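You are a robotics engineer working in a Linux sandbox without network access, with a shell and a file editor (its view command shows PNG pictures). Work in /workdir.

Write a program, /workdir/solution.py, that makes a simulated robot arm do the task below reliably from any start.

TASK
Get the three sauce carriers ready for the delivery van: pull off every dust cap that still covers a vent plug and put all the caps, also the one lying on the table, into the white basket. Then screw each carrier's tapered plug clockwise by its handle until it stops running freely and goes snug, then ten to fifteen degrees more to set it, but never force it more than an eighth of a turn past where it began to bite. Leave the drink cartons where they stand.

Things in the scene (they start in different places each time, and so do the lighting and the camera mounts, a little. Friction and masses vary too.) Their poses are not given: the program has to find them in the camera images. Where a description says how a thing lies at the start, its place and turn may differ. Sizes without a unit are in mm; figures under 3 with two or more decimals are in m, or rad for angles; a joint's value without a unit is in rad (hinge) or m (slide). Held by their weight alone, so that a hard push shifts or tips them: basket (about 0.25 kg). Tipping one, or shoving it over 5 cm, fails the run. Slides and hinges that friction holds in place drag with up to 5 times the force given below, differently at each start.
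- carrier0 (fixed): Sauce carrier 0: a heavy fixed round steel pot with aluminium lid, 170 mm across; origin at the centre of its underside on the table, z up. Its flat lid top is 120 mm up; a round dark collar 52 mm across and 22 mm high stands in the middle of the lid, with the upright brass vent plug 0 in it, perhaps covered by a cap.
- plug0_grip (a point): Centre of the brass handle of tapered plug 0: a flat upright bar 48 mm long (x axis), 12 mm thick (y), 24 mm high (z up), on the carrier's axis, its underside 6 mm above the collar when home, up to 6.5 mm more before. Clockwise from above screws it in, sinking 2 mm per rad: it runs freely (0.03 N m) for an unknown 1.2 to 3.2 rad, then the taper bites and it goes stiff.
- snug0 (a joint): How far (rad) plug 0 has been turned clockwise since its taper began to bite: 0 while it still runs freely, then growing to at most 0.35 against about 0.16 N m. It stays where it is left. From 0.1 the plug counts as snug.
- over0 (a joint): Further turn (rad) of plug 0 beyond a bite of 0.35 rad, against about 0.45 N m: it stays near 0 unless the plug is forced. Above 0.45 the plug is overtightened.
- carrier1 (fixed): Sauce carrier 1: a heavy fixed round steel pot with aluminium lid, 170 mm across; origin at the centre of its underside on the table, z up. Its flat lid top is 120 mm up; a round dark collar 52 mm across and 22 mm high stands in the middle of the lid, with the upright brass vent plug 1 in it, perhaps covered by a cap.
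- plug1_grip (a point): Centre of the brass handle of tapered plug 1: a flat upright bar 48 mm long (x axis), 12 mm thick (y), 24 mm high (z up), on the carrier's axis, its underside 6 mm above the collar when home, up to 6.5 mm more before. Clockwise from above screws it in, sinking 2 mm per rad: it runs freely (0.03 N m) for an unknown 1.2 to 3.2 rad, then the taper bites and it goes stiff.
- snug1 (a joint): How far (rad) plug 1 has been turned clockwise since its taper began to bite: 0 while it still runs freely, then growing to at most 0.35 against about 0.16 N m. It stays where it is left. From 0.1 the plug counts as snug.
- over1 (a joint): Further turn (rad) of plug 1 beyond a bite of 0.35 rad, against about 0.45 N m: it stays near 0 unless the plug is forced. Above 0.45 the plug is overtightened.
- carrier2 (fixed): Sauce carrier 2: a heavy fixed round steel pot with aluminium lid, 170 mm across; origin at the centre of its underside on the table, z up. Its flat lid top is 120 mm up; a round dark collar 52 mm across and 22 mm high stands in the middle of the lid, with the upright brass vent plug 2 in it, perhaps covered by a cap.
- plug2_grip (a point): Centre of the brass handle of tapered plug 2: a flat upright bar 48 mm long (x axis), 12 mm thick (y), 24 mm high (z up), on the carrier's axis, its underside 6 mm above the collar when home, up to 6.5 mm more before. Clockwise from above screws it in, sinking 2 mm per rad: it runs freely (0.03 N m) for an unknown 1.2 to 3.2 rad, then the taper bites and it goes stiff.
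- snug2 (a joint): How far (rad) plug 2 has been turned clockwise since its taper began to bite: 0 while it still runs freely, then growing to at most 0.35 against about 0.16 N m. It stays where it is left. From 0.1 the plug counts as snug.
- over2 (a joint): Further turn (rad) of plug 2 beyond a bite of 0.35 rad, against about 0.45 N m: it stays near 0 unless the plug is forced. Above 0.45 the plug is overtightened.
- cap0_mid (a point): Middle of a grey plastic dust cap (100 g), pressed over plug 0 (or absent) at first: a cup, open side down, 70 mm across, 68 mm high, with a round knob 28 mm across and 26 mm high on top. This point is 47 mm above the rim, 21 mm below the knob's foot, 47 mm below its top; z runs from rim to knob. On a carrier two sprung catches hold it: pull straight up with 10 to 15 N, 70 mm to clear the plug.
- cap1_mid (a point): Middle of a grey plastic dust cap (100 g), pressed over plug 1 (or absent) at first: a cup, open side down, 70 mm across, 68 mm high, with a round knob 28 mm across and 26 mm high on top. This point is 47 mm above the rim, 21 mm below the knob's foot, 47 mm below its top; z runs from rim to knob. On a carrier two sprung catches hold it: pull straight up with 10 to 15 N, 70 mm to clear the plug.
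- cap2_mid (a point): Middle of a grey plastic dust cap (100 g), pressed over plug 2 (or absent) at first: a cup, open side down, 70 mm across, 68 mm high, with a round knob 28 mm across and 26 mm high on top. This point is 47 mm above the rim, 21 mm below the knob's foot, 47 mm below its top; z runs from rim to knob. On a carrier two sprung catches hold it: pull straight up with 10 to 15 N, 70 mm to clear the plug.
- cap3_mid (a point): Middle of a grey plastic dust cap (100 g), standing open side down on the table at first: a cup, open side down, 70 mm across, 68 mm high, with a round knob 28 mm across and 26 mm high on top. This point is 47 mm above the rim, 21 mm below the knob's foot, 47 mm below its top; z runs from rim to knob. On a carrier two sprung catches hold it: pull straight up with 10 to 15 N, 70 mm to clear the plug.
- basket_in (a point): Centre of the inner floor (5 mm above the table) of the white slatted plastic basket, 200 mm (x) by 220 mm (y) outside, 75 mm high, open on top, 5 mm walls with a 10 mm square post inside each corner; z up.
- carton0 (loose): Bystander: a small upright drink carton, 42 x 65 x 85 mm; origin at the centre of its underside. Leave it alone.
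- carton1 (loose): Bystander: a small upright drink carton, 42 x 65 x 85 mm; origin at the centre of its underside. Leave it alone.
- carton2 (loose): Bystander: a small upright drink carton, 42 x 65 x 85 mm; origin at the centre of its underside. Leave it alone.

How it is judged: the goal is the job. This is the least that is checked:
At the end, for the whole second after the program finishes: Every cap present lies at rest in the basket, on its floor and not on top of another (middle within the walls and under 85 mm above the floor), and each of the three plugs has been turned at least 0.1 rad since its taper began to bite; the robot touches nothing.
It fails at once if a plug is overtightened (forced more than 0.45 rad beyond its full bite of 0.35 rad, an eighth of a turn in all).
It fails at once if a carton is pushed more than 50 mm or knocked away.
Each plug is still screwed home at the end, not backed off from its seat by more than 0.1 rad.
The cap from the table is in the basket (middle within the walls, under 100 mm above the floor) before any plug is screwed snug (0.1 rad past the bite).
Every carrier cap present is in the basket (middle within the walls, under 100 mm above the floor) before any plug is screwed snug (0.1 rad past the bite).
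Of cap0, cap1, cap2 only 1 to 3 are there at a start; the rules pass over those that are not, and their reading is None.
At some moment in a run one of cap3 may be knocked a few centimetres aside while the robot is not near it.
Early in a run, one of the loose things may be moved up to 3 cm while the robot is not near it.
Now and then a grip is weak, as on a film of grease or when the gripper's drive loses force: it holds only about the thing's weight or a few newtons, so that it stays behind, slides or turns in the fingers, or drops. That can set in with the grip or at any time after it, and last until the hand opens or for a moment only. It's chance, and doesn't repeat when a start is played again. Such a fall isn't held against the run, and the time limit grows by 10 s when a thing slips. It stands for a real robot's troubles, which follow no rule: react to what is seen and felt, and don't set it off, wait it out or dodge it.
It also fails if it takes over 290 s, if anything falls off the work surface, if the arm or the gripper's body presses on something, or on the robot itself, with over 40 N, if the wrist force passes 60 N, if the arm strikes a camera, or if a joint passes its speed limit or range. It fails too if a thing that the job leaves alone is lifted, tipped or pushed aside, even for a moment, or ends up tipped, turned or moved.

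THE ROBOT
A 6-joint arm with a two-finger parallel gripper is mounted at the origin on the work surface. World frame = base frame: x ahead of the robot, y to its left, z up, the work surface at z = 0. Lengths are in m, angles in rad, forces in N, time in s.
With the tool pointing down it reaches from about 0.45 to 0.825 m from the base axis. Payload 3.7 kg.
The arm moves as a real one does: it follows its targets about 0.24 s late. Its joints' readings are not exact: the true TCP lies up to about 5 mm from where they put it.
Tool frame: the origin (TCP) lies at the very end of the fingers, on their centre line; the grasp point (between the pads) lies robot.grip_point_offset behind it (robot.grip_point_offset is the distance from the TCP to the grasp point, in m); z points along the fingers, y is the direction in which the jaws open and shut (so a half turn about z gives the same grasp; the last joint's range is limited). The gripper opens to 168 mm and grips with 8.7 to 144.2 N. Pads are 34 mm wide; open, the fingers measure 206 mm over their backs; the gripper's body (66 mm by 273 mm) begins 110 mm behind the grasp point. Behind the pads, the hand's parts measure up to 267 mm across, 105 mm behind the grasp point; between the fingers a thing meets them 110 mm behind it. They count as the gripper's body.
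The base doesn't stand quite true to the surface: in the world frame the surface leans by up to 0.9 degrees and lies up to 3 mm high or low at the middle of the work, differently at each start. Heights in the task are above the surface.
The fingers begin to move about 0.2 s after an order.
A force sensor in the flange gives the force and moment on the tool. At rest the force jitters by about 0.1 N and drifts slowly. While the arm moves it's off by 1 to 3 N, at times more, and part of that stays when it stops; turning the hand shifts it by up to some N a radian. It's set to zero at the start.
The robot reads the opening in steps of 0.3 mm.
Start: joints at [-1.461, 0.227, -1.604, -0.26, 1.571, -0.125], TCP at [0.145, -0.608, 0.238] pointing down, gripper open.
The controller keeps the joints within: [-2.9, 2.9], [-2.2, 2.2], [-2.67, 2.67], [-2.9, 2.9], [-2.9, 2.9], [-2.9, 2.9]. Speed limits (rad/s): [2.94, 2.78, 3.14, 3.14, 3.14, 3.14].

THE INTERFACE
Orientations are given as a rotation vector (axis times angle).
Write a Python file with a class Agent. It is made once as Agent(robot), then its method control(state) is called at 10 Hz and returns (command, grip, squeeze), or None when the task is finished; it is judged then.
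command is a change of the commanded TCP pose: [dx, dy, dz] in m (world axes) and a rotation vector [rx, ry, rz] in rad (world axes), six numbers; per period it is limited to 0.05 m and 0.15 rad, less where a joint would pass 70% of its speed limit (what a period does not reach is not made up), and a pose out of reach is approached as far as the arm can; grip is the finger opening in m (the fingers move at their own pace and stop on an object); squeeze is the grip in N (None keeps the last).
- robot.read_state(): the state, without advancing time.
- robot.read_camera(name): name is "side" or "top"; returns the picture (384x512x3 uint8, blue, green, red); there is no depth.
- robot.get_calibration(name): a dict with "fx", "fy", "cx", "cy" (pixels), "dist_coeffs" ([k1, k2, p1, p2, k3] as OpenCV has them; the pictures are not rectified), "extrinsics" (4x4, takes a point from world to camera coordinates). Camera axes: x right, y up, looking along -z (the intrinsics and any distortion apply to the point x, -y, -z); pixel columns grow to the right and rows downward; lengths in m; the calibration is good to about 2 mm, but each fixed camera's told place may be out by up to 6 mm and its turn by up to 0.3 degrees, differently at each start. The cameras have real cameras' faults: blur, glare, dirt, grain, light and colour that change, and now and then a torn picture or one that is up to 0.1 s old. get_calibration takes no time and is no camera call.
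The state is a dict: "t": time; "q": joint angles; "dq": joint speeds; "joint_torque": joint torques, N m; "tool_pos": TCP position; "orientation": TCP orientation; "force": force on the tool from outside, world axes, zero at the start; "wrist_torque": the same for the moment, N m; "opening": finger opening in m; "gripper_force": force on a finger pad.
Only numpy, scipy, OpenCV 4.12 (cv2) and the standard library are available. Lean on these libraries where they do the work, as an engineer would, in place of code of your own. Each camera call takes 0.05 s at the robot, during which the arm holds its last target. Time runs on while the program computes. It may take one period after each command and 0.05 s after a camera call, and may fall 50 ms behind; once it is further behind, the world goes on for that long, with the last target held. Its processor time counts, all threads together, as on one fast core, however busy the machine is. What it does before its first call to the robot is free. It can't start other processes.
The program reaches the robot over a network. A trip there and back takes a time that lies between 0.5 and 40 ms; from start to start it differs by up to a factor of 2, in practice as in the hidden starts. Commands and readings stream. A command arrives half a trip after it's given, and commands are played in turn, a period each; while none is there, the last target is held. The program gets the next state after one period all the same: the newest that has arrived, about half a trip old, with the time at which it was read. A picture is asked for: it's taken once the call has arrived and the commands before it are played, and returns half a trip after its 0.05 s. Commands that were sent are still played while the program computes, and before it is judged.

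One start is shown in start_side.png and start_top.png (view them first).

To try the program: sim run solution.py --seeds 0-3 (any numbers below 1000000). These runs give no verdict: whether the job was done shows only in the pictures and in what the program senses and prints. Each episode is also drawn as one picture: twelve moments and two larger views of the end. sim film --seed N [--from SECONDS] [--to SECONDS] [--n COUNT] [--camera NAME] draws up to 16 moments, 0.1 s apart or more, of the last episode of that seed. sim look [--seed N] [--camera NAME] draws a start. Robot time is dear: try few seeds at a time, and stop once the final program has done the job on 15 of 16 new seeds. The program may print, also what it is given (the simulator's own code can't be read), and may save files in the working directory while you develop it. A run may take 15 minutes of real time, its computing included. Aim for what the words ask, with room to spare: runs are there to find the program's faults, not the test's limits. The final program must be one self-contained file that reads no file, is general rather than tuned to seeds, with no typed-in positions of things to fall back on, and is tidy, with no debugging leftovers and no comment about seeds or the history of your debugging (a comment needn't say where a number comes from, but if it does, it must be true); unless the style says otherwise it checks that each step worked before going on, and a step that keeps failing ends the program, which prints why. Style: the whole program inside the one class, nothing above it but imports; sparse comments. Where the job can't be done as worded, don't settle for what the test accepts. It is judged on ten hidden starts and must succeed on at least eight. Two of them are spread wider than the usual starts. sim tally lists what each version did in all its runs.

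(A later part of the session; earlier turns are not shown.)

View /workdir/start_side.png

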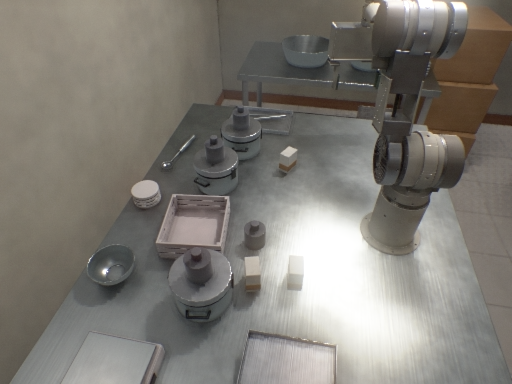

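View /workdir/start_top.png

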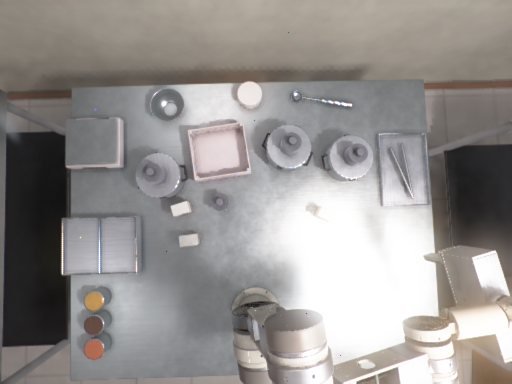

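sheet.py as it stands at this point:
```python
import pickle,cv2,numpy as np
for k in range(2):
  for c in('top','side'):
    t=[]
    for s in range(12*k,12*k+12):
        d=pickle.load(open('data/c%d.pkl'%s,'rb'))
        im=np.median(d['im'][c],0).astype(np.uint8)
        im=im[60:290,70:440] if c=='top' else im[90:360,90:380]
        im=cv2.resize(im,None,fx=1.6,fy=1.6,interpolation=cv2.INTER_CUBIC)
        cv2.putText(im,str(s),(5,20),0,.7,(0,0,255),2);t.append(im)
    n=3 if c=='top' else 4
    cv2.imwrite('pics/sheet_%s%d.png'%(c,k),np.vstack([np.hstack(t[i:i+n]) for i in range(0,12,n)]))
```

```bash
cd /workdir; cat > vis.py <<'E'
import cv2
import numpy as np
class V:
    LID_Z, LID_R = 0.120, 0.085
    def __init__(self, cal):
        self.cams = {}
        for name in ("top", "side"):
            c = cal[name]
            K = np.array([[c["fx"], 0, c["cx"]], [0, c["fy"], c["cy"]], [0, 0, 1]])
            E = np.asarray(c["extrinsics"], float)
            self.cams[name] = {
                "P": (K @ np.diag([1, -1, -1]) @ E[:3]).astype(np.float32),
                "eye": (-E[:3, :3].T @ E[:3, 3]).astype(np.float32),
                "maps": cv2.initUndistortRectifyMap(K, np.asarray(c["dist_coeffs"], float), None, K, (512, 384), cv2.CV_32FC1)}

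    def digest(self, name, frames):
        image = np.sort(np.array(frames), axis=0)[1:-1].mean(0, dtype=np.float32)
        image = cv2.remap(image, *self.cams[name]["maps"], cv2.INTER_CUBIC).clip(0, 255)
        log = cv2.GaussianBlur(np.log(image + 12), (0, 0), 0.6)
        gx, gy = (cv2.Scharr(log, -1, *d, scale=1 / 32) for d in ((1, 0), (0, 1)))
        field = np.dstack([(gy * gy - gx * gx).mean(2), (-2 * gx * gy).mean(2)])
        size = np.sqrt(np.linalg.norm(field, axis=2, keepdims=True)) + 1e-6
        field /= size * (size + 0.025)
        return {"image": image, "edges": field}

    def project(self, name, points):
        P = self.cams[name]["P"]
        h = points.astype(np.float32) @ P[:, :3].T + P[:, 3]
        return h[..., :2] / h[..., 2:]

    def sample(self, image, pixels):
        return cv2.remap(image, pixels, None, cv2.INTER_LINEAR)

    @staticmethod
    def cylinder(eye, base, axis, radius, height, n):
        view = eye - base
        along = (view * axis).sum(1, keepdims=True)
        u = view - along * axis
        u /= np.linalg.norm(u, axis=1, keepdims=True) + 1e-9
        frame = np.stack([u, np.cross(axis, u), axis * np.sign(along)], 1)
        a = (np.arange(n) + 0.5) * 2 * np.pi / n - np.pi
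        ring = np.c_[radius * np.cos(a), radius * np.sin(a), np.full(n, height / 2)]
        step = np.c_[-np.sin(a), np.cos(a), np.zeros(n)] * radius * 2 * np.pi / n
        front = np.abs(a) < np.pi / 2
        m = max(1, n // 6)
        sides = [[0, s * radius, height * ((k + 0.5) / m - 0.5)] for s in (-1, 1) for k in range(m)]
        points = np.vstack([ring, ring[front] * [1, 1, -1], sides]).astype(np.float32)
        steps = np.vstack([step, step[front] * 0.5, [[0, 0, height / m]] * 2 * m]).astype(np.float32)
        return (base + axis * (height / 2))[:, None] + points @ frame, steps @ frame

    @staticmethod
    def box(eye, poses, size, n):
        c, s = np.cos(poses[:, 3]), np.sin(poses[:, 3])
        frame = np.zeros((len(poses), 3, 3), np.float32)
        frame[:, 0, 0], frame[:, 0, 1], frame[:, 1, 0], frame[:, 1, 1], frame[:, 2, 2] = c, s, -s, c, 1
        local_eye = (frame @ (eye - poses[:, :3])[..., None])[..., 0]
        size = np.float32(size)
        corners = np.float32([[1, 1, 0], [-1, 1, 0], [-1, -1, 0], [1, -1, 0]]) * size / 2
        up = size * np.float32([0, 0, 1])
        t = ((np.arange(n) + 0.5) / n).astype(np.float32)[:, None]
        ends = [(corners[k - 1], corners[k]) for k in range(4)]
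        facing = [(local_eye - (a + b) / 2) @ (a + b) > 0 for a, b in ends]
        points, steps = [], []
        for k, (a, b) in enumerate(ends):
            for start, span, weight in ((a + up, b - a, np.ones(len(poses))), (a, b - a, 0.5 * facing[k]), (a, up, 0.5 * (facing[k] | facing[k - 1]))):
                points.append(start + t * span)
                steps.append(np.float32(weight)[:, None, None] * np.tile(span / n, (n, 1)))
        return poses[:, None, :3] + np.vstack(points) @ frame, np.concatenate(steps, 1) @ frame

    def outline(self, kind, poses, eye, n):
        base = poses[:, :3]
        up = np.tile(np.float32([0, 0, 1]), (len(poses), 1))
        if kind == "basket":
            return self.box(eye, poses, (0.200, 0.220, 0.075), n // 3)
        if kind == "carton":
            return self.box(eye, poses, (0.042, 0.065, 0.085), n // 6)
        if kind == "handle":
            return self.box(eye, poses, (0.048, 0.012, 0.024), n // 4)
        if kind == "pot":
            return self.cylinder(eye, base + up * 0.110, up, self.LID_R, 0.010, 2 * n)
        axis = up
        if kind == "inverted":
            base, axis = base + up * 0.094, -up
        if kind == "lying":
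            axis = np.stack([np.cos(poses[:, 3]), np.sin(poses[:, 3]), 0 * poses[:, 3]], 1)
            base = base + up * 0.035 - axis * 0.047
        cup = self.cylinder(eye, base, axis, 0.035, 0.068, n)
        knob = self.cylinder(eye, base + axis * 0.068, axis, 0.014, 0.026, n // 2)
        return np.concatenate([cup[0], knob[0]], 1), np.concatenate([cup[1], knob[1]], 1)

    def match(self, kind, poses, name, edges, n=24):
        scores = []
        for i in range(0, len(poses), 1000):
            points, steps = self.outline(kind, np.float32(poses[i:i + 1000]), self.cams[name]["eye"], n)
            pixels = self.project(name, points)
            d = self.project(name, points + 0.1 * steps) - pixels
            dx, dy = d[..., 0], d[..., 1]
            length = np.hypot(dx, dy) + 1e-9
            f = self.sample(edges, pixels)
            scores.append(((f[..., 0] * (dx * dx - dy * dy) + f[..., 1] * 2 * dx * dy) / length).sum(1) / length.sum(1))
        return np.concatenate(scores)

    @staticmethod
    def grid(*axes):
        return np.stack(np.meshgrid(*axes, indexing="ij"), -1).reshape(-1, len(axes))

    def refine(self, kind, pose, name, edges, reach, turn=0.0):
        for scale in (1, 0.3, 0.1):
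            xy = np.linspace(-1, 1, 7) * reach * scale
            poses = pose + self.grid(xy, xy, [0], np.linspace(-1, 1, 5) * turn * scale if turn else [0])
            scores = self.match(kind, poses, name, edges)
            pose = poses[scores.argmax()]
        return pose, scores.max()

    def search(self, kind, view, poses, count, apart, turn=0.0, blur=1.0):
        scores = self.match(kind, poses, "top", cv2.GaussianBlur(view["top"]["edges"], (0, 0), blur), 12)
        found = []
        while len(found) < count and scores.max() > -1:
            pose = poses[scores.argmax()]
            scores[np.hypot(*(poses[:, :2] - pose[:2]).T) < apart] = -1
            pose, top = self.refine(kind, pose, "top", view["top"]["edges"], 0.008, turn)
            p2, side = self.refine(kind, pose, "side", view["side"]["edges"], 0.012)
            found.append((top + side, pose, top, side, p2))
        return sorted(found, key=lambda f: -f[0])
E
cat > tv.py <<'E'
import pickle,time,sys,cv2,numpy as np
from vis import V
np.set_printoptions(precision=3,suppress=True,linewidth=200)
T={'top':[],'side':[]}
for s in range(24):
    d=pickle.load(open('data/c%d.pkl'%s,'rb')); v=V(d['cal']); t0=time.process_time()
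    view={c:v.digest(c,d['im'][c]) for c in v.cams}
    def area(step,yaws=[0]):
        g=v.grid(np.arange(.2,.85,step),np.arange(-.65,.65,step),[0],yaws); r=np.hypot(g[:,0],g[:,1]); return g[(r>.33)&(r<.88)]
    res={}; ts=[time.process_time()-t0]
    def away(g,ps,r):
        for p in ps: g=g[np.hypot(*(g[:,:2]-p[1][:2]).T)>r]
        return g
    res['pot']=v.search('pot',view,area(.007),6,.1); ts.append(time.process_time()-t0)
    pots=res['pot'][:3]
    res['basket']=v.search('basket',view,away(area(.012,np.arange(0,np.pi,np.pi/24)),pots,.17),4,.03,.1,1.5); ts.append(time.process_time()-t0)
    res['cap']=v.search('cap',view,away(away(area(.005),pots,.11),res['basket'][:1],.125),10,.03,blur=.6); ts.append(time.process_time()-t0)
    res['carton']=v.search('carton',view,away(away(area(.008,np.arange(0,np.pi,np.pi/8)),pots,.1),res['basket'][:1],.11),12,.04,.25); ts.append(time.process_time()-t0)
    print(s,np.array(ts))
    for k,n in(('pot',3),('basket',1),('cap',1),('carton',3)):
        print('  ',k,' '.join('(%.2f %.2f)'%(f[2],f[3]) for f in res[k][:n+1]),[ (f[1][[0,1,3]]).round(3).tolist() for f in res[k][:n]], [((f[4]-f[1])[:2]*1000).round().tolist() for f in res[k][:n]])
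    for c in T:
        im=cv2.resize(view[c]['image'].astype(np.uint8),None,fx=2,fy=2,interpolation=cv2.INTER_CUBIC)
        for k,n,col in(('pot',3,(0,0,255)),('basket',1,(255,0,0)),('cap',1,(0,200,0)),('carton',3,(255,0,255))):
            for f in res[k][:n]:
                p,st=v.outline(k,np.float32([f[1] if c=='top' else f[4]]),v.cams[c]['eye'],24)
                for u,w in zip(v.project(c,p)[0],st[0]):
                    if abs(w).sum()>0: cv2.circle(im,tuple((u*2+.5).round().astype(int).tolist()),1,col,-1)
        im=im[140:520,200:840] if c=='top' else im[180:720,200:680]
        cv2.putText(im,str(s),(5,20),0,.7,(0,0,255),2);T[c].append(im)
for c in T:
  n=3 if c=='top' else 4
  for k in range(2): cv2.imwrite('pics/det_%s%d.png'%(c,k),np.vstack([np.hstack(T[c][i:i+n]) for i in range(12*k,12*k+12,n)]))
E
OMP_NUM_THREADS=1 OPENBLAS_NUM_THREADS=1 python3 tv.py
```

View /workdir/pics/det_top0.png

```text
0 [0.105 0.191 0.661 0.8   1.09 ]
   pot (0.81 0.73) (0.79 0.66) (0.73 0.47) (0.50 0.07) [[0.686, 0.055, 0.0], [0.655, -0.179, 0.0], [0.487, -0.342, 0.0]] [[-10.0, 6.0], [-7.0, 12.0], [-6.0, 15.0]]
   basket (0.67 0.73) (0.55 0.25) [[0.59, 0.328, 3.031]] [[-12.0, -2.0]]
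   cap (0.27 0.34) (0.36 0.25) [[0.335, 0.31, 0.0]] [[-6.0, 3.0]]
   carton (0.66 0.67) (0.44 0.69) (0.46 0.63) (0.40 0.35) [[0.417, -0.191, 0.305], [0.412, 0.284, 0.38], [0.333, 0.329, 2.761]] [[-5.0, 4.0], [-7.0, -4.0], [-7.0, -4.0]]
1 [0.097 0.179 0.581 0.698 0.993]
   pot (0.69 0.73) (0.69 0.61) (0.75 0.54) (0.44 0.26) [[0.507, 0.256, 0.0], [0.67, -0.169, 0.0], [0.707, 0.088, 0.0]] [[5.0, -2.0], [3.0, 1.0], [-2.0, 0.0]]
   basket (0.69 0.64) (0.56 0.28) [[0.478, -0.362, -0.035]] [[2.0, -9.0]]
   cap (0.53 0.31) (0.30 0.39) [[0.456, -0.086, 0.0]] [[1.0, -6.0]]
   carton (0.69 0.73) (0.74 0.59) (0.41 0.41) (0.42 0.30) [[0.361, 0.297, 2.799], [0.44, -0.187, 0.268], [0.416, 0.492, -0.012]] [[6.0, -9.0], [2.0, -9.0], [2.0, 16.0]]
2 [0.101 0.181 0.586 0.719 1.018]
   pot (0.75 0.63) (0.57 0.61) (0.73 0.40) (0.51 0.09) [[0.553, -0.162, 0.0], [0.58, 0.369, 0.0], [0.466, -0.364, 0.0]] [[3.0, 16.0], [7.0, 3.0], [-4.0, 6.0]]
   basket (0.81 0.60) (0.62 0.27) [[0.702, 0.128, 0.04]] [[1.0, 4.0]]
   cap (0.40 0.41) (0.34 0.36) [[0.504, 0.104, 0.0]] [[2.0, 7.0]]
   carton (0.73 0.68) (0.51 0.72) (0.52 0.29) (0.42 0.37) [[0.371, -0.183, 0.318], [0.391, 0.236, 0.23], [0.333, 0.268, -0.162]] [[3.0, 11.0], [2.0, 6.0], [7.0, 14.0]]
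3 [0.099 0.186 0.613 0.751 1.072]
   pot (0.74 0.65) (0.77 0.52) (0.44 0.64) (0.48 0.10) [[0.551, -0.095, 0.0], [0.58, -0.346, 0.0], [0.573, 0.381, 0.0]] [[-2.0, 5.0], [3.0, 6.0], [-3.0, 4.0]]
   basket (0.69 0.68) (0.52 0.38) [[0.657, 0.153, 0.131]] [[3.0, 4.0]]
   cap (0.33 0.37) (0.39 0.28) [[0.389, -0.165, 0.0]] [[-0.0, 9.0]]
   carton (0.70 0.65) (0.68 0.65) (0.75 0.51) (0.44 0.26) [[0.375, 0.274, 0.138], [0.304, 0.332, 2.936], [0.409, -0.277, 0.418]] [[0.0, 5.0], [-1.0, 5.0], [-2.0, 1.0]]
4 [0.098 0.193 0.601 0.723 1.032]
   pot (0.80 0.71) (0.82 0.64) (0.74 0.43) (0.43 0.18) [[0.654, 0.098, 0.0], [0.587, 0.35, 0.0], [0.556, -0.417, 0.0]] [[3.0, 9.0], [2.0, 7.0], [2.0, 14.0]]
   basket (0.71 0.73) (0.47 0.24) [[0.561, -0.186, -0.055]] [[10.0, 2.0]]
   cap (0.54 0.42) (0.35 0.32) [[0.494, 0.088, 0.0]] [[1.0, 0.0]]
   carton (0.71 0.67) (0.70 0.65) (0.71 0.61) (0.50 0.25) [[0.35, 0.263, 2.874], [0.452, 0.289, 2.861], [0.4, -0.209, -0.162]] [[4.0, 2.0], [2.0, 1.0], [8.0, 3.0]]
5 [0.104 0.212 0.719 0.883 1.221]
   pot (0.80 0.66) (0.73 0.53) (0.80 0.42) (0.44 0.13) [[0.597, -0.156, 0.0], [0.705, 0.033, 0.0], [0.585, -0.372, 0.0]] [[3.0, 10.0], [-0.0, 9.0], [4.0, -3.0]]
   basket (0.70 0.47) (0.55 0.20) [[0.613, 0.293, 0.081]] [[2.0, -3.0]]
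   cap (0.29 0.43) (0.32 0.32) [[0.429, -0.058, 0.0]] [[0.0, 2.0]]
   carton (0.69 0.58) (0.69 0.45) (0.59 0.22) (0.44 0.28) [[0.414, -0.237, 2.899], [0.487, 0.181, 2.936], [0.365, 0.26, 0.218]] [[1.0, 6.0], [1.0, -1.0], [0.0, -3.0]]
6 [0.1   0.196 0.637 0.787 1.157]
   pot (0.78 0.74) (0.72 0.53) (0.63 0.45) (0.41 0.25) [[0.598, 0.382, 0.0], [0.681, -0.123, 0.0], [0.436, -0.291, 0.0]] [[6.0, 6.0], [4.0, 9.0], [-3.0, 8.0]]
   basket (0.78 0.76) (0.56 0.23) [[0.639, 0.124, 0.086]] [[7.0, 2.0]]
   cap (0.67 0.26) (0.31 0.36) [[0.46, -0.116, 0.0]] [[3.0, 4.0]]
   carton (0.72 0.75) (0.70 0.71) (0.69 0.62) (0.54 0.38) [[0.306, 0.28, 0.025], [0.394, 0.302, 0.255], [0.268, -0.299, 2.456]] [[5.0, 3.0], [4.0, 4.0], [1.0, 1.0]]
7 [0.116 0.239 0.748 0.909 1.275]
   pot (0.74 0.65) (0.73 0.66) (0.47 0.60) (0.50 0.24) [[0.595, 0.382, 0.0], [0.69, -0.194, 0.0], [0.684, 0.097, 0.0]] [[6.0, -2.0], [4.0, 8.0], [2.0, 4.0]]
   basket (0.82 0.74) (0.58 0.29) [[0.486, -0.386, 0.015]] [[3.0, 8.0]]
   cap (0.36 0.34) (0.40 0.25) [[0.342, -0.273, 0.0]] [[9.0, -8.0]]
   carton (0.72 0.69) (0.76 0.65) (0.75 0.59) (0.46 0.43) [[0.303, 0.268, 0.305], [0.412, 0.24, 2.861], [0.351, -0.268, 0.212]] [[4.0, 2.0], [4.0, 2.0], [2.0, 5.0]]
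8 [0.121 0.254 0.836 0.982 1.354]
   pot (0.76 0.59) (0.80 0.55) (0.80 0.53) (0.50 0.09) [[0.529, 0.426, 0.0], [0.521, -0.288, 0.0], [0.701, -0.144, 0.0]] [[-4.0, 4.0], [-3.0, -1.0], [-3.0, 2.0]]
   basket (0.78 0.72) (0.51 0.25) [[0.534, 0.061, -0.03]] [[1.0, -6.0]]
   cap (0.58 0.36) (0.34 0.38) [[0.446, -0.131, 0.0]] [[-4.0, -4.0]]
   carton (0.67 0.66) (0.60 0.58) (0.47 0.55) (0.46 0.35) [[0.392, 0.24, 2.886], [0.302, 0.271, 2.936], [0.371, -0.298, 2.924]] [[-2.0, -3.0], [-3.0, 0.0], [1.0, -7.0]]
9 [0.117 0.231 0.839 1.036 1.434]
   pot (0.71 0.53) (0.75 0.38) (0.64 0.39) (0.44 0.10) [[0.706, 0.147, 0.0], [0.437, -0.391, 0.0], [0.571, -0.194, 0.0]] [[-12.0, 17.0], [1.0, 7.0], [-2.0, 13.0]]
   basket (0.65 0.66) (0.48 0.27) [[0.46, 0.303, 0.06]] [[-9.0, 12.0]]
   cap (0.31 0.36) (0.22 0.38) [[0.376, -0.234, 0.0]] [[3.0, -2.0]]
   carton (0.64 0.54) (0.35 0.62) (0.41 0.27) (0.44 0.20) [[0.384, -0.234, 2.649], [0.329, 0.216, -0.138], [0.391, 0.428, 1.633]] [[-5.0, 12.0], [-5.0, 9.0], [-17.0, -1.0]]
10 [0.104 0.21  0.702 0.862 1.223]
   pot (0.80 0.70) (0.81 0.66) (0.80 0.52) (0.51 0.29) [[0.484, 0.332, 0.0], [0.688, 0.098, 0.0], [0.678, -0.144, 0.0]] [[-0.0, 8.0], [-3.0, 16.0], [-5.0, 17.0]]
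   basket (0.76 0.70) (0.59 0.28) [[0.524, -0.35, 0.126]] [[1.0, 16.0]]
   cap (0.41 0.40) (0.34 0.27) [[0.426, -0.014, 0.0]] [[-1.0, 8.0]]
   carton (0.76 0.67) (0.68 0.70) (0.51 0.68) (0.41 0.25) [[0.398, 0.213, 0.025], [0.386, -0.236, -0.1], [0.318, 0.269, -0.038]] [[-2.0, 5.0], [-2.0, 7.0], [-0.0, 4.0]]
11 [0.091 0.2   0.69  0.837 1.21 ]
   pot (0.54 0.64) (0.59 0.59) (0.65 0.50) (0.29 0.15) [[0.616, 0.333, 0.0], [0.673, 0.113, 0.0], [0.652, -0.11, 0.0]] [[14.0, 3.0], [12.0, 5.0], [10.0, 3.0]]
   basket (0.47 0.67) (0.46 0.31) [[0.478, -0.341, 0.091]] [[14.0, 0.0]]
   cap (0.46 0.47) (0.26 0.30) [[0.537, 0.063, 0.0]] [[12.0, 0.0]]
   carton (0.65 0.63) (0.57 0.69) (0.35 0.39) (0.35 0.33) [[0.39, 0.22, 2.861], [0.351, 0.33, -0.15], [0.558, 0.072, 1.988]] [[14.0, 5.0], [12.0, 3.0], [-14.0, 9.0]]
12 [0.121 0.238 0.745 0.912 1.288]
   pot (0.81 0.74) (0.83 0.67) (0.51 0.60) (0.45 0.27) [[0.546, 0.226, 0.0], [0.518, 0.433, 0.0], [0.578, -0.336, 0.0]] [[-1.0, -3.0], [-5.0, 3.0], [12.0, -6.0]]
   basket (0.71 0.67) (0.57 0.34) [[0.604, -0.027, -0.015]] [[0.0, 3.0]]
   cap (0.61 0.64) (0.35 0.36) [[0.413, 0.131, 0.0]] [[2.0, -0.0]]
   carton (0.70 0.75) (0.62 0.70) (0.56 0.54) (0.48 0.59) [[0.374, 0.229, 0.012], [0.309, 0.314, 0.23], [0.358, 0.298, 0.125]] [[-1.0, 4.0], [1.0, 7.0], [8.0, 1.0]]
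13 [0.115 0.221 0.686 0.83  1.192]
   pot (0.67 0.53) (0.68 0.52) (0.58 0.38) (0.45 0.07) [[0.609, 0.12, 0.0], [0.651, -0.197, 0.0], [0.498, -0.407, 0.0]] [[-1.0, 2.0], [-8.0, 5.0], [-9.0, 11.0]]
   basket (0.74 0.71) (0.52 0.29) [[0.564, 0.341, 0.04]] [[-3.0, -2.0]]
   cap (0.51 0.55) (0.36 0.16) [[0.476, 0.075, 0.0]] [[-8.0, -4.0]]
   carton (0.61 0.68) (0.61 0.67) (0.66 0.61) (0.61 0.28) [[0.418, -0.229, 0.038], [0.315, 0.286, 0.012], [0.409, 0.265, 0.038]] [[-8.0, -5.0], [-9.0, -4.0], [-6.0, -3.0]]
14 [0.223 0.364 0.911 1.086 1.469]
   pot (0.78 0.72) (0.55 0.55) (0.52 0.51) (0.46 0.30) [[0.444, 0.304, 0.0], [0.665, 0.138, 0.0], [0.625, -0.118, 0.0]] [[6.0, -4.0], [6.0, -4.0], [4.0, -1.0]]
   basket (0.74 0.58) (0.64 0.28) [[0.571, -0.376, 0.005]] [[9.0, -8.0]]
   cap (0.48 0.55) (0.38 0.30) [[0.466, 0.035, 0.0]] [[2.0, -5.0]]
   carton (0.78 0.64) (0.72 0.65) (0.74 0.59) (0.51 0.31) [[0.416, 0.157, -0.112], [0.303, 0.275, 0.293], [0.413, -0.233, 0.025]] [[4.0, -3.0], [5.0, -2.0], [5.0, -2.0]]
15 [0.113 0.213 0.785 0.957 1.316]
   pot (0.75 0.68) (0.71 0.64) (0.56 0.57) (0.51 0.31) [[0.552, 0.384, 0.0], [0.639, 0.164, 0.0], [0.698, -0.026, 0.0]] [[3.0, 0.0], [0.0, 0.0], [-7.0, 6.0]]
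   basket (0.74 0.60) (0.59 0.53) [[0.486, -0.336, 0.126]] [[-4.0, 4.0]]
   cap (0.56 0.68) (0.39 0.36) [[0.454, 0.111, 0.0]] [[-5.0, 3.0]]
   carton (0.70 0.65) (0.63 0.64) (0.47 0.26) (0.37 0.29) [[0.383, 0.229, 0.025], [0.322, 0.328, 0.255], [0.338, -0.232, 1.191]] [[-6.0, 4.0], [-3.0, 1.0], [8.0, 5.0]]
16 [0.146 0.266 0.795 0.959 1.335]
   pot (0.75 0.70) (0.74 0.68) (0.67 0.64) (0.46 0.26) [[0.589, 0.103, 0.0], [0.436, 0.283, 0.0], [0.494, -0.395, 0.0]] [[8.0, -4.0], [7.0, -2.0], [15.0, -10.0]]
   basket (0.73 0.48) (0.49 0.25) [[0.622, -0.117, 0.151]] [[13.0, -4.0]]
   cap (0.38 0.62) (0.35 0.30) [[0.459, 0.022, 0.0]] [[9.0, -4.0]]
   carton (0.69 0.73) (0.80 0.46) (0.46 0.58) (0.49 0.34) [[0.288, 0.252, 0.175], [0.399, 0.144, -0.062], [0.406, -0.256, 0.393]] [[10.0, -1.0], [8.0, -2.0], [13.0, -5.0]]
17 [0.111 0.216 0.696 0.861 1.235]
   pot (0.80 0.69) (0.80 0.61) (0.77 0.58) (0.50 0.10) [[0.545, 0.382, 0.0], [0.56, 0.094, 0.0], [0.448, -0.401, 0.0]] [[6.0, -12.0], [8.0, -8.0], [4.0, -2.0]]
   basket (0.84 0.69) (0.59 0.27) [[0.572, -0.187, 2.996]] [[8.0, -12.0]]
   cap (0.44 0.36) (0.27 0.38) [[0.413, 0.129, 0.0]] [[0.0, 8.0]]
   carton (0.70 0.74) (0.47 0.33) (0.42 0.30) (0.38 0.29) [[0.393, -0.221, 0.012], [0.411, -0.281, 0.33], [0.439, -0.636, 1.508]] [[8.0, -13.0], [1.0, -16.0], [-0.0, -12.0]]
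18 [0.172 0.288 0.754 0.932 1.308]
   pot (0.69 0.69) (0.67 0.64) (0.71 0.46) (0.39 0.04) [[0.683, 0.124, 0.0], [0.448, 0.29, 0.0], [0.598, -0.365, 0.0]] [[-2.0, 7.0], [-0.0, 8.0], [-6.0, 17.0]]
   basket (0.44 0.62) (0.46 0.19) [[0.576, -0.11, 2.966]] [[6.0, 1.0]]
   cap (0.28 0.34) (0.25 0.35) [[0.403, -0.282, 0.0]] [[11.0, -11.0]]
   carton (0.65 0.63) (0.59 0.61) (0.59 0.59) (0.31 0.43) [[0.467, 0.442, -0.038], [0.411, -0.28, -0.162], [0.312, 0.213, 2.724]] [[0.0, 2.0], [0.0, 4.0], [0.0, 6.0]]
19 [0.138 0.244 0.703 0.847 1.223]
   pot (0.81 0.79) (0.62 0.69) (0.68 0.63) (0.42 0.26) [[0.513, 0.398, 0.0], [0.523, -0.253, 0.0], [0.539, 0.174, 0.0]] [[4.0, -8.0], [10.0, -7.0], [8.0, -8.0]]
   basket (0.76 0.62) (0.61 0.41) [[0.696, -0.053, 0.045]] [[4.0, -9.0]]
   cap (0.46 0.51) (0.36 0.27) [[0.512, -0.055, 0.0]] [[6.0, -8.0]]
   carton (0.70 0.70) (0.66 0.64) (0.50 0.57) (0.62 0.46) [[0.415, 0.267, 0.48], [0.338, 0.335, 0.38], [0.378, -0.268, -0.15]] [[3.0, -5.0], [3.0, -4.0], [4.0, -7.0]]
20 [0.1   0.205 0.675 0.832 1.197]
   pot (0.72 0.61) (0.68 0.47) (0.59 0.49) (0.39 0.22) [[0.683, -0.213, 0.0], [0.556, -0.411, 0.0], [0.516, 0.269, 0.0]] [[6.0, 1.0], [7.0, 1.0], [4.0, 8.0]]
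   basket (0.75 0.72) (0.64 0.51) [[0.656, 0.024, 0.086]] [[7.0, -2.0]]
   cap (0.55 0.54) (0.24 0.34) [[0.469, 0.058, 0.0]] [[8.0, 1.0]]
   carton (0.74 0.64) (0.65 0.67) (0.48 0.54) (0.40 0.35) [[0.392, 0.21, 0.175], [0.33, 0.327, 0.243], [0.429, -0.256, 0.38]] [[7.0, 4.0], [6.0, 4.0], [9.0, 0.0]]
21 [0.118 0.221 0.692 0.855 1.204]
   pot (0.65 0.57) (0.78 0.40) (0.55 0.53) (0.46 0.21) [[0.693, -0.205, 0.0], [0.476, -0.38, 0.0], [0.631, 0.257, 0.0]] [[-16.0, 11.0], [-12.0, 8.0], [-14.0, 4.0]]
   basket (0.75 0.73) (0.68 0.39) [[0.646, 0.026, 0.061]] [[-12.0, 2.0]]
   cap (0.49 0.37) (0.49 0.20) [[0.412, -0.109, 0.0]] [[-9.0, -5.0]]
   carton (0.72 0.69) (0.75 0.64) (0.69 0.66) (0.58 0.34) [[0.335, 0.325, -0.15], [0.405, -0.224, 0.162], [0.402, 0.244, 2.774]] [[-8.0, -4.0], [-10.0, -0.0], [-10.0, -3.0]]
22 [0.085 0.172 0.629 0.781 1.163]
   pot (0.61 0.57) (0.55 0.60) (0.47 0.55) (0.47 0.25) [[0.65, -0.113, 0.0], [0.479, 0.354, 0.0], [0.615, 0.195, 0.0]] [[2.0, 11.0], [-5.0, 11.0], [-8.0, 5.0]]
   basket (0.77 0.67) (0.56 0.27) [[0.561, -0.381, 0.096]] [[-2.0, 9.0]]
   cap (0.42 0.50) (0.33 0.34) [[0.474, 0.043, 0.0]] [[14.0, 16.0]]
   carton (0.73 0.67) (0.73 0.56) (0.67 0.55) (0.43 0.29) [[0.316, 0.321, -0.075], [0.37, 0.208, -0.075], [0.422, -0.26, 0.243]] [[-2.0, 3.0], [-0.0, 4.0], [2.0, 4.0]]
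23 [0.121 0.224 0.701 0.848 1.187]
   pot (0.69 0.76) (0.81 0.53) (0.67 0.49) (0.37 0.09) [[0.692, 0.068, 0.0], [0.591, 0.339, 0.0], [0.563, -0.42, 0.0]] [[-0.0, 1.0], [0.0, 4.0], [4.0, 5.0]]
   basket (0.67 0.65) (0.57 0.32) [[0.622, -0.198, -0.04]] [[2.0, -4.0]]
   cap (0.39 0.54) (0.32 0.31) [[0.472, -0.01, 0.0]] [[-3.0, 3.0]]
   carton (0.72 0.65) (0.63 0.62) (0.64 0.43) (0.47 0.34) [[0.402, -0.309, 0.1], [0.327, 0.284, -0.088], [0.446, 0.257, 0.205]] [[2.0, 0.0], [-4.0, 1.0], [-7.0, 5.0]]
```

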